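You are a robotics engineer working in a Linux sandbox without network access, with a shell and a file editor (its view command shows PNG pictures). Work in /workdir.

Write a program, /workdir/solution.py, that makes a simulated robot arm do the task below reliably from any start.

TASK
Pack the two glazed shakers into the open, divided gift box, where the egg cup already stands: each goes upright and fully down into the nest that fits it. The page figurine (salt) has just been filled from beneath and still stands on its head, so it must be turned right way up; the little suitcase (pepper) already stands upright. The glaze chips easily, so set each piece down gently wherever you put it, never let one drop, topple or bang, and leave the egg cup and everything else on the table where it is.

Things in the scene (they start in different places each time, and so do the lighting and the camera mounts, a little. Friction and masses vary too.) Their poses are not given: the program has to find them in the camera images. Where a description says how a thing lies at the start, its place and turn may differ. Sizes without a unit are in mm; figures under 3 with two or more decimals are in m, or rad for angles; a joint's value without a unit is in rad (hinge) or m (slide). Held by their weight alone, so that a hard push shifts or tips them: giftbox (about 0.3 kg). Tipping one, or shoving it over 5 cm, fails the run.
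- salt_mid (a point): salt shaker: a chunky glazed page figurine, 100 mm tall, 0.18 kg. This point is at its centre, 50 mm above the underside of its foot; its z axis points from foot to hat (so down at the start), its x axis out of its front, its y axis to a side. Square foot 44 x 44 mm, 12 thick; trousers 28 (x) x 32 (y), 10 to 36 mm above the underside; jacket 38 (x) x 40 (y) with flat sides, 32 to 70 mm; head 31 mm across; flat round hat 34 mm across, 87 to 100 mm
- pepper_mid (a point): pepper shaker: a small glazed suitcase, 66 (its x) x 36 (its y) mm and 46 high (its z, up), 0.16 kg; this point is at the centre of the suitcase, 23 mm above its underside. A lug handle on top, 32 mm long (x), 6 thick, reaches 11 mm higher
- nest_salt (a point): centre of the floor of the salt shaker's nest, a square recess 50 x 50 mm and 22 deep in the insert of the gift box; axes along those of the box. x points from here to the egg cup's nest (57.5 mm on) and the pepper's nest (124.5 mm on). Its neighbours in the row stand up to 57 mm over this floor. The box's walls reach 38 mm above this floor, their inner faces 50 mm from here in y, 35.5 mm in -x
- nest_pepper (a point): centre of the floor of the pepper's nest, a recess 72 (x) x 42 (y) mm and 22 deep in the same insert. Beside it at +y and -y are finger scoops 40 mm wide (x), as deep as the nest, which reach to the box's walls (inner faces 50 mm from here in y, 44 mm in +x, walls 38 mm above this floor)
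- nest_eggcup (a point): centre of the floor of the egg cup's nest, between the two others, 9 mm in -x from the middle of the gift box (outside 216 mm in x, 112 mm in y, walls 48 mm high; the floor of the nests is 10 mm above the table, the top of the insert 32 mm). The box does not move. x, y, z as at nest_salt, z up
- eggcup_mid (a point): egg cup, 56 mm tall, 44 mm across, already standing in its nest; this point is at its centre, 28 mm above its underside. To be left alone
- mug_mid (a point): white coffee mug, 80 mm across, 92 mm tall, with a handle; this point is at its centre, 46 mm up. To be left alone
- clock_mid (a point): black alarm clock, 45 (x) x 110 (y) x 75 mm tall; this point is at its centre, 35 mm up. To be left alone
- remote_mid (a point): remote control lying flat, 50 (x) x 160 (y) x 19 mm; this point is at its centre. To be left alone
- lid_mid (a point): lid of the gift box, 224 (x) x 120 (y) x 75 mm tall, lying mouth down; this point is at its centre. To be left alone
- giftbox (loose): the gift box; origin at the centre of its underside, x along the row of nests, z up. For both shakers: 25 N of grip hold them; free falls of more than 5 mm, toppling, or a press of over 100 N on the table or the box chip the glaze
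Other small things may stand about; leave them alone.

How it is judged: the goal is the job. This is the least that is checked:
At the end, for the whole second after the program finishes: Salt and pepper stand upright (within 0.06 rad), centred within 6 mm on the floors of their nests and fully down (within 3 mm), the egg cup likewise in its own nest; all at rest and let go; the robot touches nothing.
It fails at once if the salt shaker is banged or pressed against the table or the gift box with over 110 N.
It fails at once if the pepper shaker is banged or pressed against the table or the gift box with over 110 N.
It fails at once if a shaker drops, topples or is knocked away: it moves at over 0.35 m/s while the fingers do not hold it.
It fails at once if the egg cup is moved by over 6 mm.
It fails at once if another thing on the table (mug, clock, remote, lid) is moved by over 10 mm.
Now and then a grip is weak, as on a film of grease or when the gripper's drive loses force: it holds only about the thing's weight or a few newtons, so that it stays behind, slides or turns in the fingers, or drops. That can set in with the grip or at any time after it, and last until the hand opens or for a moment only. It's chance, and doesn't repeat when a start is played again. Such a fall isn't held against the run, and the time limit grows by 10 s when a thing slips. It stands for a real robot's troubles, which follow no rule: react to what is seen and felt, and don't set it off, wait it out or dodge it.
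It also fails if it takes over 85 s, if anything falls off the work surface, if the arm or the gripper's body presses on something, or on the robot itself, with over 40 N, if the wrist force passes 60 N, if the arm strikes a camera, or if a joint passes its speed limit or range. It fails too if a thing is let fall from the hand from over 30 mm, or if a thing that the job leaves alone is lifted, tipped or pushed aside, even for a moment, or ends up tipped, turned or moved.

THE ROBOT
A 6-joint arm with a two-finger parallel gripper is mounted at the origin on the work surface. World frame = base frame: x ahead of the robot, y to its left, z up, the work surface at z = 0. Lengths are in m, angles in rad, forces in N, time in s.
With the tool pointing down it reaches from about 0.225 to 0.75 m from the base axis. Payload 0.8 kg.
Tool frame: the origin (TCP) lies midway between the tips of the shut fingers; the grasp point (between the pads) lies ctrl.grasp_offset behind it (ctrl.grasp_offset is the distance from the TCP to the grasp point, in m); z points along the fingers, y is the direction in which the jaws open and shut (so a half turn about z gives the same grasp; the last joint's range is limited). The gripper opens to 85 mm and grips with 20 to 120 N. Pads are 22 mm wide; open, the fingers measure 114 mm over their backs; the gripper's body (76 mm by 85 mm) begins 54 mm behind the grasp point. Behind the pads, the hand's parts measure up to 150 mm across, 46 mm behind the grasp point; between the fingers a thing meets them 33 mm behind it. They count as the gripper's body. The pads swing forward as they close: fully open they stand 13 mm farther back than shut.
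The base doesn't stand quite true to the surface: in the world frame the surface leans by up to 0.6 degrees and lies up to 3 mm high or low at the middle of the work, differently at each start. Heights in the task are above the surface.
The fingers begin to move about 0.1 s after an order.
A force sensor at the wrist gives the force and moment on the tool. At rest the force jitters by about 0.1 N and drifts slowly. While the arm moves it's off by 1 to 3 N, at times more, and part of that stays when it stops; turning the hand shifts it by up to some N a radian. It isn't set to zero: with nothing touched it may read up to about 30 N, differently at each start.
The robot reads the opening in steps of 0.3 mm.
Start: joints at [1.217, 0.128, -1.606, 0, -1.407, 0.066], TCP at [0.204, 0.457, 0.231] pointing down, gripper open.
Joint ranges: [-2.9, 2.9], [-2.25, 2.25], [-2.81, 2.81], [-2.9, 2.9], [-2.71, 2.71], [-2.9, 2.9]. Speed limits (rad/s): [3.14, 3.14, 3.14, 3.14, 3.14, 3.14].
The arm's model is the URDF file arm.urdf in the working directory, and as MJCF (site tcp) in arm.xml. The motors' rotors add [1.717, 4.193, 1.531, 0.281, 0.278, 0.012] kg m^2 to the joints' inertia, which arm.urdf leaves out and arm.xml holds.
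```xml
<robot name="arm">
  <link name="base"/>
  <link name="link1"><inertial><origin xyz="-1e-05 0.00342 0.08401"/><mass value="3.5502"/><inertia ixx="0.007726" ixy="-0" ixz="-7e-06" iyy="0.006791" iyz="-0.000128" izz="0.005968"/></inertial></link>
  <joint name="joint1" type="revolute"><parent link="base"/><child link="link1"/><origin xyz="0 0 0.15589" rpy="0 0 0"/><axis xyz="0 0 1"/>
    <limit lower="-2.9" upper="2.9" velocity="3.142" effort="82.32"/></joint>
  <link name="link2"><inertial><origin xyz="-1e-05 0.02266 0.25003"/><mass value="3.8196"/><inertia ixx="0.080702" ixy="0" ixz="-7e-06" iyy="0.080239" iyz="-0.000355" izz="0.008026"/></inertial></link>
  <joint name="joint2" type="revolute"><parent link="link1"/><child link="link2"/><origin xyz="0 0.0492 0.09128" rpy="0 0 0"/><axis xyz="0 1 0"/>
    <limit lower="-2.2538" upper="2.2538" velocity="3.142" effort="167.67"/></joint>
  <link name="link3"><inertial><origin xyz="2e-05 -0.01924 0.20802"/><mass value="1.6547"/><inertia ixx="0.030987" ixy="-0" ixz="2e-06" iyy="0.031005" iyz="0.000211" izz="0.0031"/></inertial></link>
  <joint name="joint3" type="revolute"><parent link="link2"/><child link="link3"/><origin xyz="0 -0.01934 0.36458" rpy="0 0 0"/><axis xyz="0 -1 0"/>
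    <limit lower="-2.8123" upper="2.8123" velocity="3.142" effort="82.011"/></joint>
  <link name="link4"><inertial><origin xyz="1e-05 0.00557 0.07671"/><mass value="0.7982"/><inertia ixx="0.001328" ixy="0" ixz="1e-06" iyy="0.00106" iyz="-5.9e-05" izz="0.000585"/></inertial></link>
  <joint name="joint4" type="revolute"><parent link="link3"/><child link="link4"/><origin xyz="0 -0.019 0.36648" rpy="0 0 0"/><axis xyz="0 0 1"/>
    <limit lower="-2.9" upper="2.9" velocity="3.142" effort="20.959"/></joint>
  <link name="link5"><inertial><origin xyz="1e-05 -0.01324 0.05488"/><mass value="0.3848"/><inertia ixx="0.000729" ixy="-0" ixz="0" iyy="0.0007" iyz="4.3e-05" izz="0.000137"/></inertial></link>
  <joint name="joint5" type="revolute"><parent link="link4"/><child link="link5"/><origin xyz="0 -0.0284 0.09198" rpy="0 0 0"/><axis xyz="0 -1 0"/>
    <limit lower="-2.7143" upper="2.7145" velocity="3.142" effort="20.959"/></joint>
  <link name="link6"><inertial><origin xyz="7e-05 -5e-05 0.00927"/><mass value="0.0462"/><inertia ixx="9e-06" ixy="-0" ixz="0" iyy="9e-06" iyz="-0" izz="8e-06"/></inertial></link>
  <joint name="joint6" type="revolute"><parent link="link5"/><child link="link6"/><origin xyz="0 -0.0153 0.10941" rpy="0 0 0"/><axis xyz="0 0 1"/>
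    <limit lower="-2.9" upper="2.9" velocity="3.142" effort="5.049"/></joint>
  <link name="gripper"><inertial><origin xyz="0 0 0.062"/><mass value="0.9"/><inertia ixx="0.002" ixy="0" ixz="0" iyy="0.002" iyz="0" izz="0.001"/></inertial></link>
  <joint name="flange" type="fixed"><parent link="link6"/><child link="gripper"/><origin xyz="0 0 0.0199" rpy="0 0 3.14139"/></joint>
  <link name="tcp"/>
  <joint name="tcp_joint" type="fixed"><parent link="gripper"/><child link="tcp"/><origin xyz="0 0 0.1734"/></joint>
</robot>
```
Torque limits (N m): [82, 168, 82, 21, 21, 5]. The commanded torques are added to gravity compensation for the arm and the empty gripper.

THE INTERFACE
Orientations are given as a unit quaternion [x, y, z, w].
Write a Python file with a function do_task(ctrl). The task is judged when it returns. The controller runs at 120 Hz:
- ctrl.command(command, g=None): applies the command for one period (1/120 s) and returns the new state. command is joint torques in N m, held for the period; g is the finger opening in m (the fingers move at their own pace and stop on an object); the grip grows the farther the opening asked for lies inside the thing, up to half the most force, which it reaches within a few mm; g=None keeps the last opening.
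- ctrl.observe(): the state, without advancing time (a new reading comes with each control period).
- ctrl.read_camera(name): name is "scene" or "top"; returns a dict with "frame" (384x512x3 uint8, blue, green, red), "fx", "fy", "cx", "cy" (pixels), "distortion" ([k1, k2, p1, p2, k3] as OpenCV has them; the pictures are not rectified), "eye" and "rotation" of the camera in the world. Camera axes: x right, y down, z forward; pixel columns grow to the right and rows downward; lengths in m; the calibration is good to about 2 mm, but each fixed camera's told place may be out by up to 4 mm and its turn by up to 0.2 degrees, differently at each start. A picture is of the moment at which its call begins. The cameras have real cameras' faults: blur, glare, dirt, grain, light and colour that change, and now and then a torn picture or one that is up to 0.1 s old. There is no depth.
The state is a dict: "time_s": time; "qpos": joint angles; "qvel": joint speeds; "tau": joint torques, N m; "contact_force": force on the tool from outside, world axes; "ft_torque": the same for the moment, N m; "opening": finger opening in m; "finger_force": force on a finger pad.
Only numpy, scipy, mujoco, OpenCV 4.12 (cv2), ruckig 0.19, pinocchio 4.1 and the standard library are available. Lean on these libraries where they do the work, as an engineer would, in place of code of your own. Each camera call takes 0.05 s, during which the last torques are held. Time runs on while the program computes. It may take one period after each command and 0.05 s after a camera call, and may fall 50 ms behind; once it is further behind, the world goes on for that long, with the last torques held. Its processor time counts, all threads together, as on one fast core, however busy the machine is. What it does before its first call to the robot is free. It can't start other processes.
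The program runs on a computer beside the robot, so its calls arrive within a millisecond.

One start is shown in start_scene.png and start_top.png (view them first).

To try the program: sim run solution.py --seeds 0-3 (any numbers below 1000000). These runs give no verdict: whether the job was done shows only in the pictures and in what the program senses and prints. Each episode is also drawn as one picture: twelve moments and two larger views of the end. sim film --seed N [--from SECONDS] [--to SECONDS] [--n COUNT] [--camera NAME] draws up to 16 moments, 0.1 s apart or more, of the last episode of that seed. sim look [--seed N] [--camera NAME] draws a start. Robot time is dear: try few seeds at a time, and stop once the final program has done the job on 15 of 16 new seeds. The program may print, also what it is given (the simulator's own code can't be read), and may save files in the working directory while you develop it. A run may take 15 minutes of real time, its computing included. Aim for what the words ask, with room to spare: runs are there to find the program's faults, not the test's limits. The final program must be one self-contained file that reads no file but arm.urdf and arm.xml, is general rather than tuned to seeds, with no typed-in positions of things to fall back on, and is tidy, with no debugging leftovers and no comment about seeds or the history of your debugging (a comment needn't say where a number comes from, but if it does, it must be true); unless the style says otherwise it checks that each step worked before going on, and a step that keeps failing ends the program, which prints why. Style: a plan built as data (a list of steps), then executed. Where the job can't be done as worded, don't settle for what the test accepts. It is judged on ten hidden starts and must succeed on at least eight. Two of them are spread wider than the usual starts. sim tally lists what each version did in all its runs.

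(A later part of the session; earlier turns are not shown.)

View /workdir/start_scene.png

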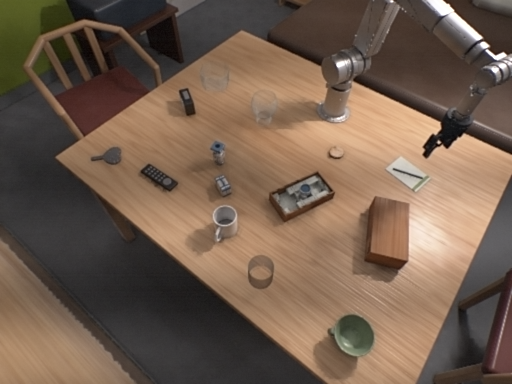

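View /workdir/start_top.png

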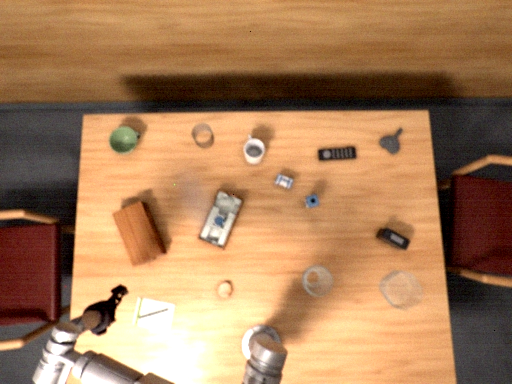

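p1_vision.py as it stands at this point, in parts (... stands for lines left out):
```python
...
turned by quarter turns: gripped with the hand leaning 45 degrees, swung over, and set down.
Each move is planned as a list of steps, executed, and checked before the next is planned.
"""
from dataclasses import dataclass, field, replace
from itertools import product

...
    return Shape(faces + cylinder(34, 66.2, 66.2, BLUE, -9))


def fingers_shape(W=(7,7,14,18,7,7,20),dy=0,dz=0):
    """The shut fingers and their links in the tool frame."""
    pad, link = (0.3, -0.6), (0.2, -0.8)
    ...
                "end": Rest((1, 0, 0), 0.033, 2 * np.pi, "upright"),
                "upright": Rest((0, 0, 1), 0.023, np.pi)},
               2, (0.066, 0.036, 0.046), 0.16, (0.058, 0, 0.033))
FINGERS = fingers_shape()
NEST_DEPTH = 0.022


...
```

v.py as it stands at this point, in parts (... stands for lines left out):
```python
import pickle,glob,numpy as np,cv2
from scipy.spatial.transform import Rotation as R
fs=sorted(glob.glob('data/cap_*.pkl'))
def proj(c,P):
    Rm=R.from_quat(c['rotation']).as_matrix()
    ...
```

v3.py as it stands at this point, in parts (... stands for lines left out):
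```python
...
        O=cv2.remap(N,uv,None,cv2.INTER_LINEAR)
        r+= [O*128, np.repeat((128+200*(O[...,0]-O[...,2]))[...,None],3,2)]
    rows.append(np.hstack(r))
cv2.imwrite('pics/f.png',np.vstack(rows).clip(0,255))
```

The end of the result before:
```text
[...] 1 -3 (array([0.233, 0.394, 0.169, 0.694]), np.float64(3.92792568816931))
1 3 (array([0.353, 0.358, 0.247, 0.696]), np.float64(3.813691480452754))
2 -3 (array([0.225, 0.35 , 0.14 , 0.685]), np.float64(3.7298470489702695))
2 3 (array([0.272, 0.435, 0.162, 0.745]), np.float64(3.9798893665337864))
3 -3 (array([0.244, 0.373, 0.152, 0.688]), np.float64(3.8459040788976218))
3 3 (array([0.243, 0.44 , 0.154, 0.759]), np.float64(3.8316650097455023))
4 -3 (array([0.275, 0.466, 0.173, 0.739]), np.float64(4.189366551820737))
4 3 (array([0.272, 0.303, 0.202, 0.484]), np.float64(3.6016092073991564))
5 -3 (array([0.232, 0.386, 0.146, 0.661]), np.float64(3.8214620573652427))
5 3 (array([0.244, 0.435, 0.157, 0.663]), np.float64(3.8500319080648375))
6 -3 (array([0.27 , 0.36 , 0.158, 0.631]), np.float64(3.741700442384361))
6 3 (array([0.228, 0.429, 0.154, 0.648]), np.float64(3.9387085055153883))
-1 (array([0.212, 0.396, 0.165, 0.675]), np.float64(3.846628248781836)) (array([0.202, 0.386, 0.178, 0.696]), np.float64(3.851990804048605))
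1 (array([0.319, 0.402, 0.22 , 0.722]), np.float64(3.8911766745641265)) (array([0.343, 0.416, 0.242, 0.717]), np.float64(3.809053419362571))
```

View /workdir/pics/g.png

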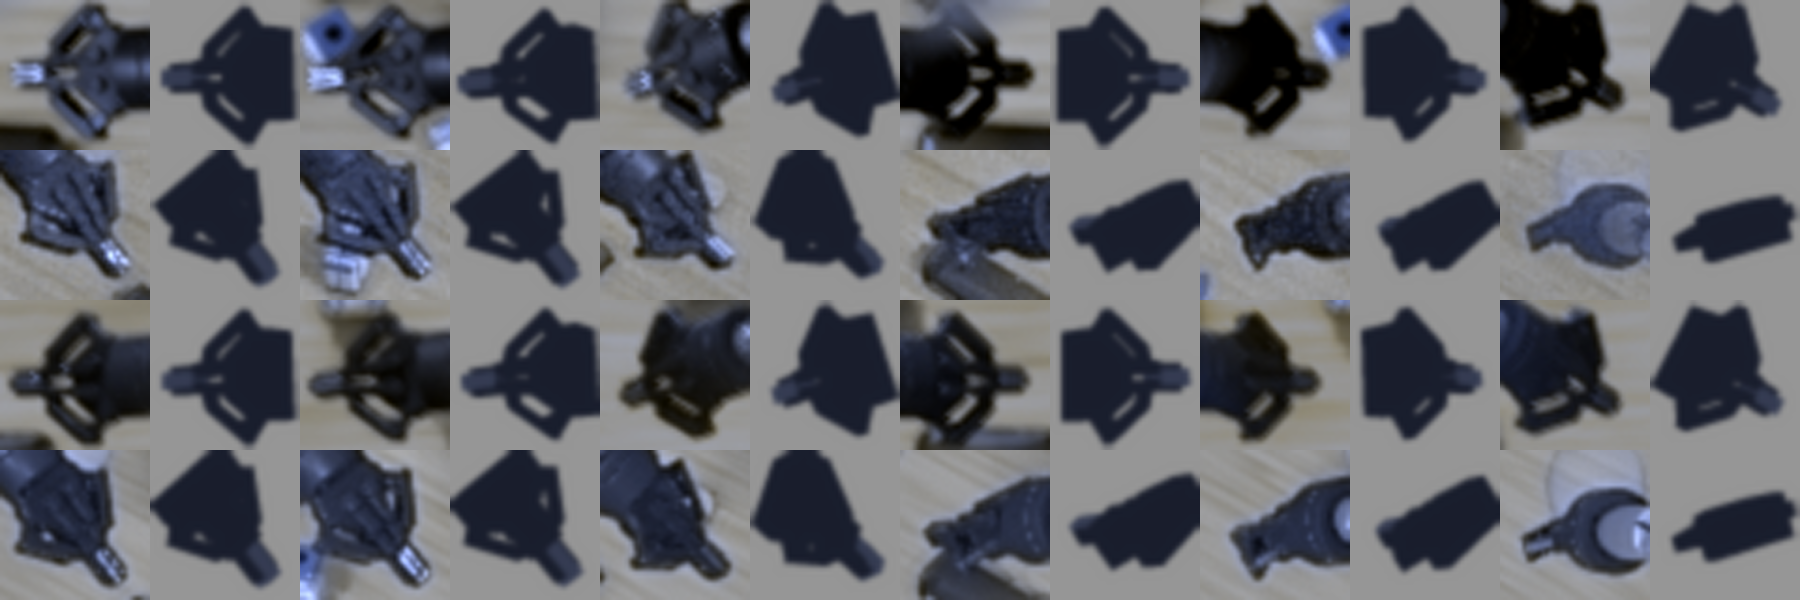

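```bash
cd /workdir; python - <<'E'
s=open('p1_vision.py').read()
i=s.index("def fingers_shape"); j=s.index("FINGERS = fingers_shape()")
s=s[:i]+'''def hand_shape():
    """The shut hand in the tool frame."""
    pad, link = (0.3, -0.6), (0.2, -0.8)
    parts = [(6, [(7.5, -38), (12.5, -38), (12.5, -7), (7.5, -7)]),
             (7, [(13, -51), (24, -53), (28, -46), (13, -42)]),
             (12, [(4, -63), (15, -63), (13.5, -38), (2, -38)]),
             (18, [(7, -105), (19, -105), (15, -63), (4, -63)]),
             (8, [(24, -53), (53, -93), (60, -89), (29, -47)]),
             (7, [(40, -104), (54, -93), (42, -81), (39, -92)]),
             (17, [(0, -115), (39, -115), (39, -102), (19, -76), (0, -75)])]
    finger = [face for half, outline in parts for face in prism(outline, -half, half, link)]
    finger = placed(finger, pose(rotation=np.array([Y, Z, X]).T))
    return Shape(column(22, 15, -37.5, 0, pad) + cylinder(75, -160, -108, link)
                 + finger + placed(finger, pose(rotation=turn(Z, np.pi))))


@dataclass(frozen=True)
class Rest:
    """One way a thing can rest on the table, and how it is gripped there (in its own frame)."""
    up: tuple
    height: float                   # of its origin above the table
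    period: float = 2 * np.pi       # turn about the vertical after which it looks the same
    grip: tuple = None              # grasp point, mm
    back: tuple = (0, 0, 1)         # from the grasp point towards the wrist
    jaw: tuple = (0, 1, 0)
    then: str = None                # the rest that a quarter turn in this grip leads to

    def pose(self, position, yaw):
        level = Rotation.align_vectors([Z], [self.up])[0].as_matrix()
        return pose(position, turn(Z, yaw) @ level)


@dataclass(frozen=True, eq=False)
class Thing:
    name: str
    shape: Shape
    rests: dict
    symmetry: int = 1               # number of equivalent turns about its own z axis
    size: tuple = None              # of the part that is gripped
    mass: float = 0.0
    nest: tuple = None              # its origin when packed, in the box's frame

    def bulk(self, spacing):
        """Points that fill its bounding box."""
        ends = zip(self.shape.corners.min(0), self.shape.corners.max(0))
        return grid(*(np.linspace(a, b, int((b - a) / spacing) + 2) for a, b in ends))


BOX = Thing("gift box", box_shape(), {"upright": Rest((0, 0, 1), 0.0)})
SALT = Thing("salt", salt_shape(), {
    # The first grip lies off centre to keep the wide foot clear of the fingers' links.
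    "head": Rest((0, 0, -1), 0.050, np.pi / 2, (15, 0, 2), (1, 0, -1), then="side"),
    "side": Rest((1, 0, 0.043), 0.0203, 2 * np.pi, (11, 0, 9), (1, 0, 1), then="upright"),
    "upright": Rest((0, 0, 1), 0.050, np.pi / 2, (0, 0, 21)),
}, symmetry=4, size=(0.039, 0.039, 0.038), mass=0.18, nest=(-0.0665, 0, 0.060))
PEPPER = Thing("pepper", pepper_shape(), {
    "side": Rest((0, 1, 0), 0.018, 2 * np.pi, (0, 12, 10), (0, 1, 1), (1, 0, 0), then="upright"),
    "end": Rest((1, 0, 0), 0.033, 2 * np.pi, (17, 0, 12), (1, 0, 1), then="upright"),
    "upright": Rest((0, 0, 1), 0.023, np.pi, (0, 0, 16)),
}, symmetry=2, size=(0.066, 0.036, 0.046), mass=0.16, nest=(0.058, 0, 0.033))
HAND = hand_shape()
'''+s[j+len("FINGERS = fingers_shape()\n"):]
open('p1_vision.py','w').write(s)
E
cat > p2_rest.py <<'E'


def clutter(views, known, arm_spheres):
    """Points filling whatever both cameras see as other than table, known things or the arm."""
    masks = []
    for view in views:
        blueness, brightness = cv2.split(cv2.GaussianBlur(view.features, (0, 0), 1))
        dim = cv2.morphologyEx(np.uint8(brightness < -0.12), cv2.MORPH_OPEN, disc(10))
        mask = np.uint8((blueness > 0.09) | (brightness < -0.55)) | dim
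        mask = cv2.morphologyEx(mask, cv2.MORPH_CLOSE, disc(3))
        for seen in known:
            drawn = view.paint(seen.thing.shape, seen.pose, np.zeros(2), np.array(mask.shape[::-1]), 1)
            mask[cv2.dilate(drawn, disc(3)) > 0] = 0
        for centre, radius in zip(*arm_spheres):
            pixels = view.camera.matrix[0, 0] * radius / np.linalg.norm(centre - view.camera.eye)
            cv2.circle(mask, view.camera.project(centre).astype(int).tolist(), int(pixels) + 6, 0, -1)
        masks.append(mask)
    floor, levels = AREA[::2, ::2], np.arange(0, 0.19, 2 * CELL)
    solid = np.array([np.minimum(*(view.camera.sample(mask, floor + z * Z)
                                   for view, mask in zip(views, masks))) for z in levels]) > 0
    # Chance overlaps of the two views hang in the air; real things stand on the table.
    blobs = label(solid)[0]
    solid &= np.isin(blobs, blobs[:3])
    level, row, col = np.nonzero(np.logical_or.accumulate(solid[::-1])[::-1])
    return floor[row, col] + levels[level, None] * Z


# ---------------------------------------------------------------- the arm

def hand_spheres(opening):
    """Centres (tool frame) and radii of spheres that cover the hand and the wrist."""
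    half = opening / 2 / MM
    finger = [(half + 5, -12, 11), (half + 6, -30, 12), (half + 16, -55, 16),
              (40 + half / 2, -80, 16), (48 + half / 4, -102, 16)]
    body = [(0, -80, 24), (0, -120, 43), (0, -160, 43), (0, -200, 45), (0, -245, 50), (0, -303, 100)]
    y, z, radii = np.array(finger + [(-y, z, r) for y, z, r in finger] + body).T * MM
    return np.c_[0 * y, y, z], radii


def pad_setback(opening):
    """How far the pads stand behind their shut place; they swing on 57.5 mm links."""
    return 0.0572 - np.sqrt(0.0575 ** 2 - (opening / 2 - 0.0055) ** 2)


class Kinematics:
    def __init__(self):
        self.model = mujoco.MjModel.from_xml_path("arm.xml")
        self.model.opt.gravity[:] = 0
        self.data = mujoco.MjData(self.model)
        self.limit = self.model.jnt_range[:, 1] - 0.1

    def tool(self, q):
        self.data.qpos[:] = q
        mujoco.mj_kinematics(self.model, self.data)
        return pose(self.data.site_xpos[0], self.data.site_xmat[0].reshape(3, 3))

    def jacobian(self):
        """Of the tool, at the joint angles last given."""
        mujoco.mj_comPos(self.model, self.data)
        jacobian = np.zeros((6, 6))
        mujoco.mj_jacSite(self.model, self.data, jacobian[:3], jacobian[3:], 0)
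        return jacobian

    def spheres(self, q):
        centres, radii = hand_spheres(0.085)
        centres = apply(self.tool(q), centres)
        joints = self.data.xpos[1:6]
        links = np.linspace(joints[:-1], joints[1:], 6).reshape(-1, 3)
        return np.r_[centres, links], np.r_[radii, np.full(len(links), 0.07)]

    def first_guess(self, target):
        """Elbow-up joint angles for the same arm without its sideways offsets."""
        shoulder, upper, fore, hand = 0.2472, 0.3646, 0.4585, 0.3027
        wrist = target[:3, 3] - hand * target[:3, 2] - shoulder * Z
        cosine = (wrist @ wrist - upper ** 2 - fore ** 2) / (2 * upper * fore)
        base, bend = np.arctan2(wrist[1], wrist[0]), np.arccos(np.clip(cosine, -1, 0.99))
        lean = (np.arctan2(np.hypot(*wrist[:2]), wrist[2])
                - np.arctan2(fore * np.sin(bend), upper + fore * np.cos(bend)))
        left = (turn(Z, base) @ turn(Y, lean + bend)).T @ target[:3, :3] @ turn(Z, np.pi)
        return np.array([base, lean, -bend, np.arctan2(left[1, 2], left[0, 2]),
                         -np.arccos(np.clip(left[2, 2], -1, 1)), np.arctan2(left[2, 1], -left[2, 0])])

    def solve(self, target, near=None):
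        """Joint angles for a tool pose, well within range and clear of singularities, or None."""
        q = self.first_guess(target) if near is None else near.copy()
        for _ in range(12):
            now = self.tool(q)
            error = np.concatenate([target[:3, 3] - now[:3, 3],
                                    cv2.Rodrigues(target[:3, :3] @ now[:3, :3].T)[0][:, 0]])
            if error @ error < 1e-9:
                usable = (abs(q) < self.limit).all() and q[2] < -0.35 and q[4] < -0.3
                return q if usable else None
            jacobian = self.jacobian()
            step = jacobian.T @ np.linalg.solve(jacobian @ jacobian.T + 1e-5 * np.eye(6), error)
            q += step / max(1, abs(step).max() / 0.4)
        return None

    def line(self, q, offset):
        """Joint path that moves the tool straight by offset, or None."""
        start, path = self.tool(q), [q]
        for share in np.linspace(0, 1, 3 + int(np.linalg.norm(offset) / 0.03))[1:]:
            path.append(self.solve(shifted(start, share * offset), path[-1]))
            if path[-1] is None:
                return None
        return np.array(path)

    def sweep(self, q0, q1, point):
        """Joint path on which a point of the tool frame moves straight, or None."""
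        count = 4 + int(abs(q1 - q0).max() / 0.15)
        places = np.linspace(apply(self.tool(q0), point), apply(self.tool(q1), point), count)
        path = []
        for q, place in zip(np.linspace(q0, q1, count), places):
            tool = self.tool(q)
            path.append(self.solve(shifted(tool, place - apply(tool, point)), q))
            if path[-1] is None:
                return None
        return np.array(path)


@dataclass(frozen=True)
class Pace:
    tool: float                     # m/s
    joint: float                    # rad/s
    ramp: float                     # s to full speed


BRISK, CAREFUL = Pace(0.6, 2.0, 0.3), Pace(0.35, 1.5, 0.3)
NEARING, FEELING = Pace(0.12, 1.0, 0.15), Pace(0.018, 0.5, 0.08)
PERIOD = 1 / 120


class Robot:
    """Computed-torque control of the arm, with its gripper, force sensor and cameras."""
    BANDWIDTH = np.array([30, 30, 30, 35, 35, 45.0])
    DRY_FRICTION = np.array([1.3, 2.4, 1.3, 0.33, 0.33, 0.06])
    VISCOUS_FRICTION = np.array([0.55, 1.4, 0.73, 0.18, 0.18, 0.1])

    def __init__(self, ctrl):
        self.ctrl, self.kin = ctrl, Kinematics()
        self.state = ctrl.observe()
        self.q = np.array(self.state["qpos"])
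        self.opening = self.state["opening"]
        self.trim = np.zeros(6)
        self.payload = 0.0
        self.forces = deque(maxlen=24)
        self.cameras = {}

    def tool(self):
        return self.kin.tool(self.q)

    def force(self, count):
        """Mean force and moment over the last readings."""
        return np.mean(list(self.forces)[-count:], axis=0)

    def payload_torque(self):
        self.kin.tool(self.q)
        return self.kin.jacobian()[2] * 9.81 * self.payload

    def tick(self, v=np.zeros(6), a=np.zeros(6)):
        model, data, w = self.kin.model, self.kin.data, self.BANDWIDTH
        torque = self.payload_torque()
        error = self.q - self.state["qpos"]
        self.trim = (self.trim + 0.15 * w ** 3 * error * PERIOD).clip(-0.002 * w ** 2, 0.002 * w ** 2)
        data.qvel[:] = v
        data.qacc[:] = a + w ** 2 * error + 1.6 * w * (v - self.state["qvel"]) + self.trim
        mujoco.mj_inverse(model, data)
        torque += data.qfrc_inverse + self.DRY_FRICTION * np.tanh(v / 0.01) + self.VISCOUS_FRICTION * v
        self.state = self.ctrl.command(torque, self.opening)
        self.forces.append(np.r_[self.state["contact_force"], self.state["ft_torque"]])

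    def wait(self, seconds):
        for _ in range(round(seconds / PERIOD)):
            self.tick()

    def relax(self):
        """Leave the arm to its gravity compensation and friction, to look or to think."""
        self.wait(0.08)
        self.trim[:] = 0
        self.state = self.ctrl.command(self.payload_torque(), self.opening)

    def timed(self, path, pace):
        """Joint angles, one per period, along a path from rest to rest."""
        places = np.array([self.kin.tool(q)[:3, 3] for q in path])
        spans = np.maximum(abs(np.diff(path, axis=0)).max() / pace.joint,
                           np.linalg.norm(np.diff(places, axis=0), axis=1).max() / pace.tool)
        length = max(spans * (len(path) - 1), 1e-6)
        order, profile = ruckig.InputParameter(1), ruckig.Trajectory(1)
        order.target_position, order.max_velocity = [length], [1.0]
        order.max_acceleration, order.max_jerk = [1 / pace.ramp], [3 / pace.ramp ** 2]
        ruckig.Ruckig(1).calculate(order, profile)
        progress = [profile.at_time(min(t, profile.duration))[0][0]
                    for t in np.arange(0, profile.duration + PERIOD, PERIOD)]
        return CubicSpline(np.linspace(0, length, len(path)), path)(progress)

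    def follow(self, paths, pace, stop=lambda: False):
        """Run along the paths, rounding their corners. True if stop() ended the motion."""
        moves = np.zeros((0, 6))
        for path in paths:
            more = np.diff(self.timed(path, pace), axis=0)
            overlap = min(round(0.7 * pace.ramp / PERIOD), len(moves) // 2, len(more) // 2)
            more[:overlap] += moves[len(moves) - overlap:]
            moves = np.r_[moves[:len(moves) - overlap], more]
        speeds = np.pad(moves, ((1, 1), (0, 0))) / PERIOD
        start = self.q
        for i, q in enumerate(start + np.r_[np.zeros((1, 6)), np.cumsum(moves, axis=0)]):
            self.q, v = q, (speeds[i] + speeds[i + 1]) / 2
            self.tick(v, (speeds[i + 1] - speeds[i]) / PERIOD)
            if stop():
                self.brake(v)
                return True
        return False

    def brake(self, v):
        count = int(abs(v).max() / 12 / PERIOD) + 1
        for share in np.linspace(1, 0, count + 1)[1:]:
            self.q = self.q + share * v * PERIOD
            self.tick(share * v, -v / (count * PERIOD))

    def move_fingers(self, opening, speed):
        count = int(abs(opening - self.opening) / speed / PERIOD) + 2
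        for self.opening in np.linspace(self.opening, opening, count):
            self.tick()

    def look(self):
        """A view from each camera, each the median of three pictures."""
        self.relax()
        shots = [{name: self.ctrl.read_camera(name) for name in ("top", "scene")} for _ in range(3)]
        self.cameras = self.cameras or {name: Camera(shot) for name, shot in shots[0].items()}
        return [View(camera, [shot[name]["frame"] for shot in shots])
                for name, camera in self.cameras.items()]


# ---------------------------------------------------------------- planning

Step = namedtuple("Step", "action arguments", defaults=[()])

PARK = pose((0.25, 0.06, 0.23), turn(Y, np.pi) @ turn(Z, np.pi / 2))
HOVER = 0.022                       # above a set-down, where the carry ends
WIDE = 0.085


@dataclass
class Grasp:
    thing: Thing
    in_tool: np.ndarray             # the thing's pose in the tool frame
    width: float
    q: np.ndarray = None
    clearance: float = 0.0

    @property
    def opening(self):
        return min(self.width + 0.028, WIDE)

    def tool_for(self, thing_pose):
        return thing_pose @ np.linalg.inv(self.in_tool)

    def spheres(self):
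        """Of the hand with the thing in it."""
        centres, radii = hand_spheres(self.width)
        bulk = apply(self.in_tool, self.thing.bulk(0.03))
        return np.r_[centres, bulk], np.r_[radii, np.zeros(len(bulk))]


class Obstacles:
    def __init__(self, clutter_points, sightings, surface):
        filled = [apply(seen.pose, seen.thing.bulk(0.01)) for seen in sightings]
        self.tree = cKDTree(np.vstack([clutter_points, *filled]), balanced_tree=False)
        self.surface = surface

    def gaps(self, points):
        return np.minimum(self.tree.query(points, distance_upper_bound=0.15)[0], 0.15)

    def clearance(self, tools, spheres, table=False):
        centres, radii = spheres
        points = np.array([apply(tool, centres) for tool in tools])
        gaps = self.gaps(points)
        return ((np.minimum(gaps, points[..., 2] - self.surface) if table else gaps) - radii).min()

    def shaft(self, tool, spheres):
        """Clearance on the way straight down to a pose."""
        return self.clearance([shifted(tool, z * Z) for z in (0, 0.02, 0.05)], spheres)


def crowding(clearance):
    """Cost of coming close to things, in radians of joint travel."""
    return 150 * max(0, 0.03 - clearance)


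class Planner:
    def __init__(self, kin, grasp_offset):
        self.kin, self.grasp_offset = kin, grasp_offset

    def route(self, q0, q1, obstacles, spheres, point=np.zeros(3), lift=0.0):
        """Paths up, across and down, at the lowest height that is clear, or None."""
        z0, z1 = (apply(self.kin.tool(q), point)[2] for q in (q0, q1))
        for z in np.arange(min(z0, z1) + lift, 0.33, 0.02):
            up, down = self.kin.line(q0, max(z - z0, 0) * Z), self.kin.line(q1, max(z - z1, 0) * Z)
            if up is None or down is None:
                return None
            ends = [self.kin.tool(up[-1]), self.kin.tool(down[-1])]
            if obstacles.clearance(ends, spheres, table=True) < 0.018:
                continue
            across = self.kin.sweep(up[-1], down[-1], point)
            if across is None:
                continue
            tools = [self.kin.tool(q) for q in CubicSpline(range(len(across)), across)(
                np.linspace(0, len(across) - 1, 2 * len(across)))]
            if obstacles.clearance(tools, spheres, table=True) >= 0.018:
                return [path for path in (up, across, down[::-1]) if np.ptp(path, axis=0).max() > 1e-6]
        return None

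    def grasps(self, seen, obstacles, least):
        """The reachable grasps of a thing as it lies, with at least the given clearance."""
        thing, rest = seen.thing, seen.thing.rests[seen.rest]
        ahead, jaw = -np.array(rest.back) / np.linalg.norm(rest.back), np.array(rest.jaw, float)
        width = abs(jaw) @ thing.size
        tip = np.array(rest.grip) * MM + (self.grasp_offset + pad_setback(width)) * ahead
        standing = abs(rest.up[2]) == 1
        spins = np.arange(thing.symmetry if standing and rest.then else 1) / thing.symmetry
        if standing and not rest.then:
            spins = np.arange(thing.symmetry // 2) / thing.symmetry
        found = []
        for spin, side in product(spins, (jaw, -jaw)):
            hold = pose(tip, np.array([np.cross(side, ahead), side, ahead]).T)
            grasp = Grasp(thing, np.linalg.inv(hold), width)
            tool = seen.pose @ pose(rotation=turn(Z, 2 * np.pi * spin)) @ hold
            grasp.q = self.kin.solve(tool)
            if grasp.q is not None:
                grasp.clearance = obstacles.shaft(tool, hand_spheres(grasp.opening))
                found += [grasp] * int(grasp.clearance >= least)
        return found

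    def free_spots(self, near, obstacles):
        """A few well separated places on the table: roomy, easy to reach and not far away."""
        places = AREA[::3, ::3].reshape(-1, 3)
        radius, bearing = np.hypot(*places[:, :2].T), np.arctan2(places[:, 1], places[:, 0])
        places = places[(radius > 0.4) & (radius < 0.68) & (abs(bearing) < 0.9)]
        room = obstacles.gaps(places)
        cost = np.linalg.norm((places - near)[:, :2], axis=1) + 4 * np.maximum(0, 0.125 - room)
        spots = []
        for i in np.argsort(cost):
            if room[i] > 0.07 and all(np.linalg.norm(places[i] - s) > 0.05 for s in spots):
                spots.append(places[i])
                if len(spots) == 5:
                    break
        return spots

    def table_targets(self, seen, name, obstacles, least):
        """Poses in the named rest on free table from which the thing can be gripped again."""
        rest = seen.thing.rests[name]
        for spot in self.free_spots(seen.position, obstacles):
            targets = []
            for yaw in np.arange(12) * np.pi / 6:
                target = Sighting(seen.thing, name,
                                  rest.pose(spot + (obstacles.surface + rest.height) * Z, yaw))
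                costs = [crowding(g.clearance) + strain(g.q) for g in self.grasps(target, obstacles, least)]
                targets += [(target, min(costs))] if costs else []
            yield targets

    def transfer(self, q, seen, target_sets, obstacles, with_thing, least, descent):
        """The cheapest (grasp, approach, carry, target) from the first set that has one."""
        grasps = self.grasps(seen, obstacles, least)
        for targets in target_sets if grasps else ():
            options = []
            for grasp, (target, cost) in product(grasps, targets):
                tool = grasp.tool_for(target.pose)
                hover = self.kin.solve(shifted(tool, descent * Z))
                if hover is None or self.kin.solve(tool, hover) is None:
                    continue
                clearance = 1 if descent > HOVER else obstacles.shaft(tool, hand_spheres(grasp.opening))
                if clearance >= least:
                    cost += (crowding(grasp.clearance) + crowding(clearance) + strain(grasp.q) + strain(hover)
                             + abs(hover - grasp.q).max() + 0.5 * abs(grasp.q - q).max())
                    options.append((cost, grasp, hover, target))
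            for _, grasp, hover, target in sorted(options, key=lambda option: option[0])[:5]:
                carry = self.route(grasp.q, hover, obstacles, grasp.spheres(), grasp.in_tool[:3, 3], 0.02)
                approach = carry and self.route(q, grasp.q, with_thing, hand_spheres(grasp.opening), lift=0.07)
                if approach:
                    return grasp, approach, carry, target
        return None


def strain(q):
    """Cost of nearing a singularity or a joint's limit, in radians of joint travel."""
    return 4 * (max(0, q[4] + 0.8) + max(0, q[2] + 0.8) + max(0, abs(q).max() - 2.5))


# ---------------------------------------------------------------- the job

MATCH = 0.5                         # least likeness of a thing that counts as found
TOUCH = 3.5                         # N
STATIONS = (((0.54, 0.14), 1), ((0.50, 0.04), -1), ((0.48, -0.22), -1))


class Packer:
    def __init__(self, ctrl):
        self.robot = Robot(ctrl)
        self.kin = self.robot.kin
        self.planner = Planner(self.kin, ctrl.grasp_offset)
        self.seen, self.packed = {}, set()
        self.surface = 0.0
        self.held = None

    def execute(self, plan):
        for step in plan:
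            getattr(self, step.action)(*step.arguments)

    def say(self, text):
        print(f"{self.robot.ctrl.observe()['time_s']:5.1f} s  {text}")

    def obstacles(self, without=None):
        return Obstacles(self.clutter, [s for t, s in self.seen.items() if t is not without], self.surface)

    # ---- seeing

    def survey(self):
        self.start_q = self.robot.q
        self.start_views = self.robot.look()
        self.clutter = clutter(self.start_views, [], self.kin.spheres(self.start_q))

    def calibration_pose(self, centre, side, obstacles):
        """Joint angles that show the hand's flat side to both cameras against bare table."""
        cameras = [view.camera for view in self.start_views]
        places = np.r_[centre, 0.16] + grid(*[np.linspace(-0.08, 0.08, 9)] * 2, [0, 0.04, 0.08])
        sights = [(c.eye - places[0]) / np.linalg.norm(c.eye - places[0]) for c in cameras]
        across = np.cross(*sights)
        ahead = -side * np.sign(across[1]) * across / np.linalg.norm(across) - 0.4 * Z
        ahead /= np.linalg.norm(ahead)
        jaw = np.cross(ahead, sum(sights))
        jaw /= np.linalg.norm(jaw)
        busy = sum(view.camera.sample(cv2.blur(abs(view.features).sum(2), (31, 31)),
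                                      (places - 0.035 * ahead)[None])[0] for view in self.start_views)
        for i in np.argsort(busy + 0.4 * np.linalg.norm(places - np.r_[centre, 0.16], axis=1))[:40]:
            tools = [pose(places[i], np.array([np.cross(y, ahead), y, ahead]).T) for y in (jaw, -jaw)]
            if obstacles.clearance(tools[:1], hand_spheres(0)) > 0.02:
                reachable = [q for q in map(self.kin.solve, tools) if q is not None]
                if reachable:
                    return min(reachable, key=lambda q: abs(q - self.robot.q).max())
        return None

    def calibrate(self):
        obstacles, marks = self.obstacles(), []
        self.robot.opening = 0.0
        for centre, side in STATIONS:
            q = self.calibration_pose(centre, side, obstacles)
            paths = q is not None and self.planner.route(self.robot.q, q, obstacles, hand_spheres(WIDE))
            if not paths:
                continue
            self.robot.follow(paths, BRISK)
            views = self.robot.look()
            tool = self.kin.tool(self.robot.ctrl.observe()["qpos"])
            anchor = apply(tool, -0.035 * Z)
            fits = [align(view, HAND, tool, anchor, radius=14) for view in views]
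            marks.append([(anchor, fit.pixel, np.diag(1 / np.hypot(0.15, 2 * fit.pixel_error))) for fit in fits])
        if len(marks) < 2:
            raise StepFailed("no room to show the hand to the cameras")
        for camera, seen in zip(self.robot.cameras.values(), zip(*marks)):
            miss = camera.calibrate(seen)
            self.say(f"calibrated a camera, worst miss {miss:.1f} sigma")

    def find_all(self):
        views = self.start_views
        guesses = search(views, BOX, white_spots(views, 0.035, 0.035, 2), ["upright"], 0, 0.032)
        box = max((refine(views, guess, 0, 0.004) for guess in guesses[:2]), key=lambda s: s.score)
        self.accept(box)
        self.surface = box.surface
        self.accept(self.find(views, SALT, ["head"]))
        self.accept(self.find(views, PEPPER, ["upright"]))
        self.clutter = clutter(views, self.seen.values(), self.kin.spheres(self.start_q))

    def find(self, views, thing, rests):
        to_box = np.linalg.inv(self.seen[BOX].pose)
        spots = [spot for spot in white_spots(views, 0.035, 0.012, 18)
                 if (abs(apply(to_box, spot))[:2] > (0.115, 0.063)).any()]
        guesses = search(views, thing, spots, rests, self.surface, 0.024)[:3]
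        return max((refine(views, g, self.surface, 0.003) for g in guesses), key=lambda s: s.score, default=None)

    def accept(self, seen):
        if seen is None or seen.score < MATCH:
            raise StepFailed("not found")
        self.seen[seen.thing] = seen
        self.say(f"{seen.thing.name}: {seen.rest} at {np.round(seen.position, 4)}, likeness {seen.score:.2f}")

    def confirm(self, target):
        views = self.robot.look()
        seen = refine(views, target, self.surface, 0.003)
        if target.thing in self.packed:
            self.say(f"in nest {seen.score:.2f} {np.round((seen.position-target.position)*1e3,1)}")
            self.seen[target.thing] = target
            return
        self.say(f"moved {np.round((seen.position-target.position)*1e3,1)}")
        if seen.score < MATCH:
            seen = self.find(views, target.thing, target.thing.rests)
        self.accept(seen)

    # ---- moving

    def travel(self, paths, opening):
        self.robot.opening = opening
        self.robot.follow(paths, BRISK)

    def park(self):
        self.robot.relax()
        goals = [self.kin.solve(PARK @ pose(rotation=turn(Z, a))) for a in np.arange(4) * np.pi / 2]
        goal = min((q for q in goals if q is not None), key=lambda q: abs(q[5] - self.robot.q[5]))
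        paths = self.planner.route(self.robot.q, goal, self.obstacles(), hand_spheres(self.robot.opening), lift=0.07)
        if not paths:
            raise StepFailed("no clear way to the parking pose")
        self.robot.follow(paths, BRISK)

    def grip(self, grasp):
        robot = self.robot
        robot.move_fingers(grasp.width + 0.010, 0.15)
        robot.move_fingers(grasp.width - 0.008, 0.05)
        robot.wait(0.25)
        self.held, self.held_width = grasp, robot.state["opening"]
        self.say(f"grip {self.held_width*1e3:.1f} {robot.state['finger_force']:.1f}")
        if abs(self.held_width - grasp.width) > 0.003:
            raise StepFailed(f"the fingers closed to {self.held_width / MM:.0f} mm on the {grasp.thing.name}")
        robot.payload = grasp.thing.mass

    def slipped(self):
        return abs(self.robot.state["opening"] - self.held_width) > 0.002

    def carry(self, paths):
        if self.robot.follow(paths, CAREFUL, self.slipped):
            raise StepFailed("slipped")

    def lower(self, distance, pace, threshold):
        """Go straight down until something pushes back. Returns the push, or None."""
        robot = self.robot
        path = self.kin.line(robot.q, -distance * Z)
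        if path is None:
            raise StepFailed("the way down is out of reach")
        free = robot.force(12)
        if not robot.follow([path], pace, lambda: robot.force(3)[2] - free[2] > threshold):
            return None
        robot.q, robot.trim = np.array(robot.state["qpos"]), np.zeros(6)
        robot.wait(0.05)
        return robot.force(6) - free

    def held_position(self):
        return apply(self.robot.tool(), self.held.in_tool[:3, 3])

    def set_down(self, target):
        self.robot.wait(0.1)
        push = self.lower(self.held_position()[2] - target.position[2] + 0.007, FEELING, TOUCH)
        self.say(f"touch {np.round(push,3) if push is not None else None} at {(self.held_position()[2]-target.position[2])*1e3:.1f}")

    def insert(self, target):
        self.set_down(target)
        if self.held_position()[2] - target.position[2] > 0.006:
            raise StepFailed("rim")
        self.packed.add(target.thing)

    def release(self, opening):
        robot = self.robot
        robot.payload, self.held = 0.0, None
        robot.move_fingers(robot.state["opening"] + 0.003, 0.05)
        robot.move_fingers(opening, 0.15)
        robot.wait(0.15)

    # ---- deciding

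    def plan_move(self, thing, least):
        """The steps that bring a shaker one stage nearer to its nest, or None."""
        seen, obstacles = self.seen[thing], self.obstacles(thing)
        then = thing.rests[seen.rest].then
        if then:
            targets, descent = self.planner.table_targets(seen, then, obstacles, least), 0.010
        else:
            nest = self.seen[BOX].pose @ pose(thing.nest)
            targets = [[(Sighting(thing, "upright", nest @ pose(rotation=turn(Z, a))), 0) for a in (0, np.pi)]]
            descent = NEST_DEPTH + 0.008
        found = self.planner.transfer(self.robot.q, seen, targets, obstacles, self.obstacles(), least, descent)
        if found is None:
            return None
        grasp, approach, carry, target = found
        self.say(f"plan {thing.name} -> {target.rest} {target.position.round(3)} clear {grasp.clearance:.3f} q {grasp.q.round(2)} {carry[-1][-1].round(2)}")
        return [Step("travel", (approach, grasp.opening)),
                Step("grip", (grasp,)),
                Step("carry", (carry,)),
                Step("set_down" if then else "insert", (target,)),
                Step("release", (grasp.opening if then else grasp.width + 0.014,)),
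                Step("note", (target,)),
                Step("park"),
                Step("confirm", (target,))]

    def note(self, target):
        self.seen[target.thing] = target

    def pack(self):
        while len(self.packed) < 2:
            plans = (self.plan_move(thing, least) for least in (0.004, -0.01)
                     for thing in (PEPPER, SALT) if thing not in self.packed)
            plan = next(filter(None, plans), None)
            if plan is None:
                raise StepFailed("no plan")
            self.execute(plan)


JOB = [Step("survey"), Step("calibrate"), Step("find_all"), Step("pack")]


def do_task(ctrl):
    packer = Packer(ctrl)
    try:
        packer.execute(JOB)
    except StepFailed as failure:
        packer.say(f"giving up: {failure}")
    packer.robot.relax()
E
sed -i 's/^from dataclasses import dataclass, field, replace/from collections import deque, namedtuple\nfrom dataclasses import dataclass, replace/' p1_vision.py
cat p1_vision.py p2_rest.py > solution.py
cat > to.py <<'E'
import pickle,glob,time,sys
import solution as S
from solution import *
np.set_printoptions(precision=3,suppress=True,linewidth=160)
class Fake:
    grasp_offset=.0187
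    def __init__(s,D): s.D=D; s.i=0; s.t0=time.process_time(); s.q=np.array([1.2167,.1286,-1.6073,0,-1.407,.0659])
    def observe(s): return dict(time_s=time.process_time()-s.t0,qpos=s.q,qvel=np.zeros(6),opening=.085,contact_force=np.zeros(3),ft_torque=np.zeros(3),finger_force=0)
    def command(s,t,g=None): return s.observe()
    def read_camera(s,n): s.i+=1; return s.D[n][(s.i//2)%8]
def hm(pts):
    H=np.zeros((76,125)); i=np.round((pts[:,0]-.1)/.01).astype(int); j=np.round((pts[:,1]+.62)/.01).astype(int); np.maximum.at(H,(i,j),pts[:,2]+.02)
    return cv2.resize(cv2.applyColorMap((H[::-1,::-1]/.2*255).clip(0,255).astype(np.uint8),cv2.COLORMAP_TURBO),None,fx=3,fy=3,interpolation=0)
if __name__=='__main__':
  ims=[]
  for f in sorted(glob.glob('data/cap_*')):
    P=Packer(Fake(pickle.load(open(f,'rb')))); P.survey(); a=hm(P.clutter); ob=P.obstacles(); q0=P.robot.q
    for c,sd in STATIONS:
        q=P.calibration_pose(c,sd,ob); r=q is not None and P.planner.route(P.robot.q,q,ob,hand_spheres(WIDE))
        P.say(f'{q} {P.kin.tool(q)[:3,3] if r else None} {r and [len(P.robot.timed(p,BRISK))/120 for p in r]}')
        if r: P.robot.q=q
    P.find_all(); ims.append(np.hstack([a,hm(P.clutter)]))
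    for th in (PEPPER,SALT,SALT,SALT):
        pl=P.plan_move(th,.004)
        if not pl: print('NO PLAN',th.name); break
        P.note(pl[3].arguments[0]); P.robot.q=P.kin.solve(PARK)
  ims.append(ims[0]*0)
  cv2.imwrite('pics/f.png',np.vstack([np.hstack(ims[i:i+2]) for i in range(0,12,2)]))
E
OMP_NUM_THREADS=1 python to.py | cut -c1-190 | head -90
```

```text
  0.2 s  [ 0.573  0.484 -1.675 -1.223 -1.425 -1.345] [0.62 0.06 0.24] [1.3666666666666667]
  0.2 s  [-0.364  0.793 -1.2    0.706 -2.049 -2.013] [ 0.48 -0.02  0.16] [1.575, 0.3333333333333333]
  0.2 s  [-0.614  0.766 -1.176  0.382 -2.109 -2.196] [ 0.4  -0.2   0.16] [0.75]
  0.7 s  gift box: upright at [ 0.485  0.17  -0.003], likeness 0.75
  1.1 s  salt: head at [ 0.604 -0.05   0.049], likeness 0.72
  1.7 s  pepper: upright at [ 0.539 -0.297  0.022], likeness 0.67
  1.9 s  plan pepper -> upright [0.536 0.142 0.03 ] clear 0.050 q [-0.45  0.62 -1.45  0.   -1.07 -2.54] [ 0.32  0.43 -1.64  0.   -1.07 -2.33]
  2.0 s  plan salt -> side [ 0.58  -0.065  0.018] clear 0.031 q [ 0.31  0.67 -1.64 -0.88 -1.14 -0.93] [-0.31  1.03 -0.95  0.54 -1.81 -2.45]
  2.1 s  plan salt -> upright [ 0.58  -0.065  0.047] clear 0.037 q [ 0.24  0.49 -1.97 -1.12 -0.81 -0.99] [-0.31  1.   -0.93  0.51 -1.82 -2.43]
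  2.2 s  plan salt -> upright [0.427 0.201 0.057] clear 0.050 q [-0.06  0.51 -1.55  0.   -1.08 -2.15] [ 0.51  0.18 -1.88  0.   -1.08 -2.14]
  0.1 s  [ 0.986  0.594 -1.705 -0.966 -1.654 -1.077] [0.46 0.22 0.16] [1.0166666666666666]
  0.1 s  [-0.321  0.874 -1.065  0.765 -2.064 -1.93 ] [ 0.52 -0.    0.16] [1.3583333333333334]
  0.1 s  [-0.559  0.828 -1.074  0.44  -2.131 -2.117] [ 0.44 -0.18  0.16] [0.75]
  0.7 s  gift box: upright at [ 0.62   0.223 -0.007], likeness 0.75
  1.2 s  salt: head at [ 0.557 -0.31   0.047], likeness 0.79
  1.8 s  pepper: upright at [ 0.67  -0.217  0.018], likeness 0.62
  1.9 s  plan pepper -> upright [0.67  0.253 0.026] clear 0.018 q [-0.27  0.86 -1.08  0.   -1.2  -1.9 ] [ 0.41  0.86 -1.    0.   -1.28 -0.14]
  2.1 s  plan salt -> side [ 0.55  -0.305  0.014] clear 0.050 q [-0.25  1.23 -0.65 -0.48 -1.89 -0.66] [-0.72  1.12 -0.8   0.61 -1.8  -2.32]
  2.2 s  plan salt -> upright [ 0.55  -0.305  0.043] clear 0.050 q [-0.17  0.64 -1.74 -1.   -0.91 -1.03] [-0.72  1.08 -0.78  0.58 -1.81 -2.31]
  2.3 s  plan salt -> upright [0.563 0.189 0.053] clear 0.050 q [-0.45  0.63 -1.39  0.   -1.13 -0.45] [ 0.38  0.49 -1.49  0.   -1.16 -0.17]
  0.1 s  [ 0.937  0.577 -1.731 -1.007 -1.61  -1.082] [0.48 0.2  0.16] [1.05, 0.3333333333333333]
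  0.2 s  [-0.363  0.932 -0.875  0.788 -2.194 -1.87 ] [ 0.54 -0.04  0.2 ] [0.475, 1.4416666666666667, 0.3333333333333333]
  0.2 s  [-0.541  1.026 -0.74   0.5   -2.246 -2.033] [ 0.5  -0.2   0.16] [0.7]
  0.8 s  gift box: upright at [ 0.582  0.136 -0.01 ], likeness 0.78
  1.1 s  salt: head at [ 0.695 -0.117  0.046], likeness 0.73
  1.7 s  pepper: upright at [ 0.576 -0.433  0.015], likeness 0.71
  1.8 s  plan pepper -> upright [0.639 0.141 0.023] clear 0.038 q [-0.6   0.91 -1.    0.   -1.22  0.7 ] [ 0.27  0.69 -1.28  0.   -1.17  0.18]
  2.0 s  plan salt -> side [ 0.625 -0.185  0.01 ] clear 0.015 q [-0.44  0.99 -0.97  0.78 -1.42 -1.97] [-0.53  1.08 -0.87  0.69 -1.67  0.94]
  2.1 s  plan salt -> upright [ 0.625 -0.185  0.04 ] clear 0.021 q [ 0.05  0.78 -1.5  -0.86 -1.1  -1.01] [-0.53  1.04 -0.86  0.66 -1.68 -2.18]
  2.1 s  plan salt -> upright [0.515 0.13  0.05 ] clear 0.050 q [-0.24  0.69 -1.3   0.   -1.16 -0.24] [ 0.31  0.34 -1.7   0.   -1.1   0.22]
  0.1 s  [ 0.828  0.672 -1.579 -1.088 -1.543 -1.177] [0.56 0.2  0.16] [1.15, 0.3333333333333333]
  0.2 s  [-0.357  0.951 -0.848  0.787 -2.218 -1.878] [ 0.54 -0.04  0.2 ] [0.475, 1.5166666666666666, 0.3333333333333333]
  0.2 s  [-0.479  0.839 -0.963  0.531 -2.201 -2.004] [ 0.48 -0.14  0.2 ] [0.6083333333333333]
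  0.8 s  gift box: upright at [0.646 0.094 0.01 ], likeness 0.77
  1.2 s  salt: head at [ 0.607 -0.176  0.064], likeness 0.80
  1.8 s  pepper: upright at [ 0.496 -0.316  0.035], likeness 0.64
  1.9 s  plan pepper -> upright [0.695 0.063 0.043] clear 0.050 q [-0.51  0.54 -1.54  0.   -1.06 -0.93] [ 0.14  0.79 -1.08  0.   -1.28 -2.42]
  2.1 s  plan salt -> side [ 0.55  -0.155  0.031] clear 0.043 q [-0.57  0.47 -1.75  1.05 -0.81 -1.81] [ 0.07  0.82 -1.38 -0.66 -1.51 -0.73]
  2.3 s  plan salt -> upright [ 0.55  -0.155  0.06 ] clear 0.042 q [-0.6   0.6  -1.6   0.83 -1.16 -2.07] [ 0.08  0.78 -1.36 -0.62 -1.52 -0.77]
  2.3 s  plan salt -> upright [0.591 0.131 0.07 ] clear 0.050 q [-0.22  0.46 -1.58  0.   -1.1   0.31] [ 0.27  0.5  -1.43  0.   -1.21  0.85]
  0.1 s  [ 0.932  0.506 -1.63  -1.036 -1.677 -1.252] [0.5  0.22 0.24] [1.1083333333333334]
  0.1 s  [-0.329  0.971 -0.906  0.764 -2.142 -1.912] [ 0.54 -0.02  0.16] [1.4166666666666667]
  0.1 s  [-0.633  1.156 -0.436  0.47  -2.462 -2.05 ] [ 0.48 -0.28  0.2 ] [0.8666666666666667]
  0.7 s  gift box: upright at [ 0.498  0.168 -0.001], likeness 0.74
  1.1 s  salt: head at [ 0.422 -0.264  0.053], likeness 0.74
  1.7 s  pepper: upright at [ 0.534 -0.205  0.024], likeness 0.67
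  1.8 s  plan pepper -> upright [0.548 0.14  0.032] clear 0.025 q [-0.31  0.52 -1.6   0.   -1.02 -2.27] [ 0.31  0.45 -1.6   0.   -1.09 -2.33]
  2.0 s  plan salt -> side [ 0.43 -0.26  0.02] clear 0.032 q [-0.82  0.75 -1.38  0.54 -1.6  -2.47] [-0.11  0.38 -2.14 -1.15 -0.93 -0.8 ]
  2.1 s  plan salt -> upright [ 0.43  -0.26   0.049] clear 0.008 q [-0.78  0.78 -1.37  0.5  -1.57 -2.5 ] [-0.09  0.3  -2.14 -1.05 -0.95 -0.91]
  2.2 s  plan salt -> upright [0.439 0.2   0.059] clear 0.050 q [-0.48  0.31 -1.81  0.   -1.02 -2.05] [ 0.5   0.21 -1.84  0.   -1.09 -2.14]
  0.1 s  [ 0.775  0.332 -2.096 -1.118 -1.462 -1.029] [0.46 0.06 0.16] [1.2083333333333333]
  0.1 s  [-0.269  0.579 -1.434  0.777 -1.975 -1.959] [0.44 0.06 0.2 ] [1.5416666666666667]
  0.1 s  [-0.527  0.717 -1.248  0.458 -2.054 -2.121] [ 0.42 -0.14  0.16] [0.7583333333333333]
  0.6 s  gift box: upright at [ 0.563  0.204 -0.004], likeness 0.80
  1.0 s  salt: head at [ 0.663 -0.136  0.046], likeness 0.83
  1.6 s  pepper: upright at [ 0.379 -0.323  0.021], likeness 0.74
  1.7 s  plan pepper -> upright [0.619 0.189 0.028] clear 0.043 q [-0.64  0.35 -1.85  0.   -0.94 -1.37] [ 0.35  0.66 -1.31  0.   -1.17 -2.53]
  1.8 s  plan salt -> side [ 0.58  -0.14   0.016] clear 0.033 q [-0.38  0.48 -1.8   1.18 -0.46 -1.61] [ 0.14  0.69 -1.66 -0.92 -1.16 -0.88]
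  2.0 s  plan salt -> upright [ 0.58  -0.14   0.045] clear 0.042 q [-0.49  0.88 -1.19  0.64 -1.5  -2.26] [ 0.15  0.64 -1.65 -0.86 -1.18 -0.94]
  2.0 s  plan salt -> upright [0.499 0.221 0.055] clear 0.050 q [-0.18  0.54 -1.5   0.   -1.09 -1.75] [ 0.48  0.37 -1.65  0.   -1.12 -2.4 ]
  0.1 s  [ 0.711  0.356 -2.046 -1.175 -1.39  -1.098] [0.5  0.06 0.16] [1.2416666666666667]
  0.1 s  [-0.228  0.601 -1.419  0.794 -1.991 -1.941] [0.44 0.08 0.2 ] [1.65]
  0.1 s  [-0.565  0.809 -1.123  0.412 -2.142 -2.153] [ 0.42 -0.18  0.16] [0.85]
  0.7 s  gift box: upright at [ 0.484  0.246 -0.004], likeness 0.77
  1.1 s  salt: head at [ 0.546 -0.032  0.048], likeness 0.84
  1.6 s  pepper: upright at [ 0.426 -0.348  0.02 ], likeness 0.68
  1.8 s  plan pepper -> upright [0.542 0.237 0.03 ] clear 0.050 q [-0.62  0.47 -1.68  0.   -0.99 -1.79] [ 0.47  0.52 -1.52  0.   -1.11 -2.52]
  2.0 s  plan salt -> side [ 0.55  -0.035  0.017] clear 0.050 q [-0.43  0.54 -1.71  0.89 -1.15 -2.12] [ 0.34  0.67 -1.68 -0.82 -1.26 -0.78]
  2.1 s  plan salt -> upright [ 0.55  -0.035  0.047] clear 0.050 q [-0.37  0.71 -1.47  0.71 -1.34 -2.24] [ 0.35  0.62 -1.67 -0.77 -1.28 -0.83]
  2.2 s  plan salt -> upright [0.419 0.257 0.057] clear 0.050 q [-0.    0.43 -1.66  0.   -1.05 -1.57] [ 0.62  0.23 -1.82  0.   -1.09 -2.37]
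  0.1 s  [ 0.852  0.6   -1.591 -1.063 -1.61  -1.205] [0.54 0.2  0.2 ] [1.1166666666666667]
  0.1 s  [-0.355  0.693 -1.369  0.693 -2.003 -2.075] [ 0.44 -0.    0.16] [0.3333333333333333, 1.4166666666666667, 0.475]
  0.2 s  [-0.482  0.867 -1.004  0.51  -2.128 -2.046] [ 0.48 -0.14  0.16] [0.6583333333333333]
  0.7 s  gift box: upright at [ 0.606  0.111 -0.001], likeness 0.76
  1.1 s  salt: head at [ 0.403 -0.367  0.051], likeness 0.80
  1.7 s  pepper: upright at [ 0.605 -0.081  0.024], likeness 0.61
  1.8 s  plan pepper -> upright [0.661 0.092 0.032] clear 0.050 q [-0.08  0.61 -1.47  0.   -1.06 -1.41] [ 0.19  0.71 -1.22  0.   -1.21 -2.62]
NO PLAN salt
  0.1 s  [ 0.856  0.6   -1.697 -1.06  -1.565 -1.155] [0.52 0.18 0.16] [1.125]
  0.1 s  [-0.274  0.6   -1.51   0.743 -1.917 -2.007] [0.42 0.06 0.16] [1.4583333333333333]
  0.1 s  [-0.496  1.087 -0.447  0.657 -2.42  -1.781] [ 0.54 -0.18  0.24] [0.3333333333333333, 1.3416666666666666]
  0.7 s  gift box: upright at [ 0.644  0.121 -0.009], likeness 0.75
  1.1 s  salt: head at [ 0.495 -0.078  0.046], likeness 0.79
  1.8 s  pepper: upright at [ 0.448 -0.255  0.019], likeness 0.64
  1.9 s  plan pepper -> upright [0.699 0.141 0.024] clear 0.050 q [-0.45  0.4  -1.79  0.   -0.95 -2.02] [ 0.24  0.85 -1.02  0.   -1.27 -0.1 ]
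  2.1 s  plan salt -> side [ 0.49  -0.08   0.011] clear 0.044 q [ 0.3   0.54 -1.86 -0.8  -1.2  -0.75] [-0.49  0.67 -1.57  0.72 -1.42 -2.37]
  2.2 s  plan salt -> upright [ 0.49  -0.08   0.041] clear 0.041 q [ 0.28  0.53 -1.91 -0.81 -1.11 -0.76] [-0.49  0.61 -1.57  0.68 -1.44 -2.33]
  2.3 s  plan salt -> upright [0.582 0.099 0.051] clear 0.050 q [-0.1   0.31 -1.84  0.   -0.99 -0.1 ] [ 0.22  0.49 -1.5   0.   -1.15 -0.12]
  0.1 s  [ 0.852  0.717 -1.514 -1.077 -1.583 -1.206] [0.56 0.22 0.16] [1.1333333333333333]
  0.2 s  [-0.357  0.807 -1.181  0.7   -2.067 -2.008] [ 0.48 -0.02  0.16] [0.475, 1.4416666666666667, 0.475]
```

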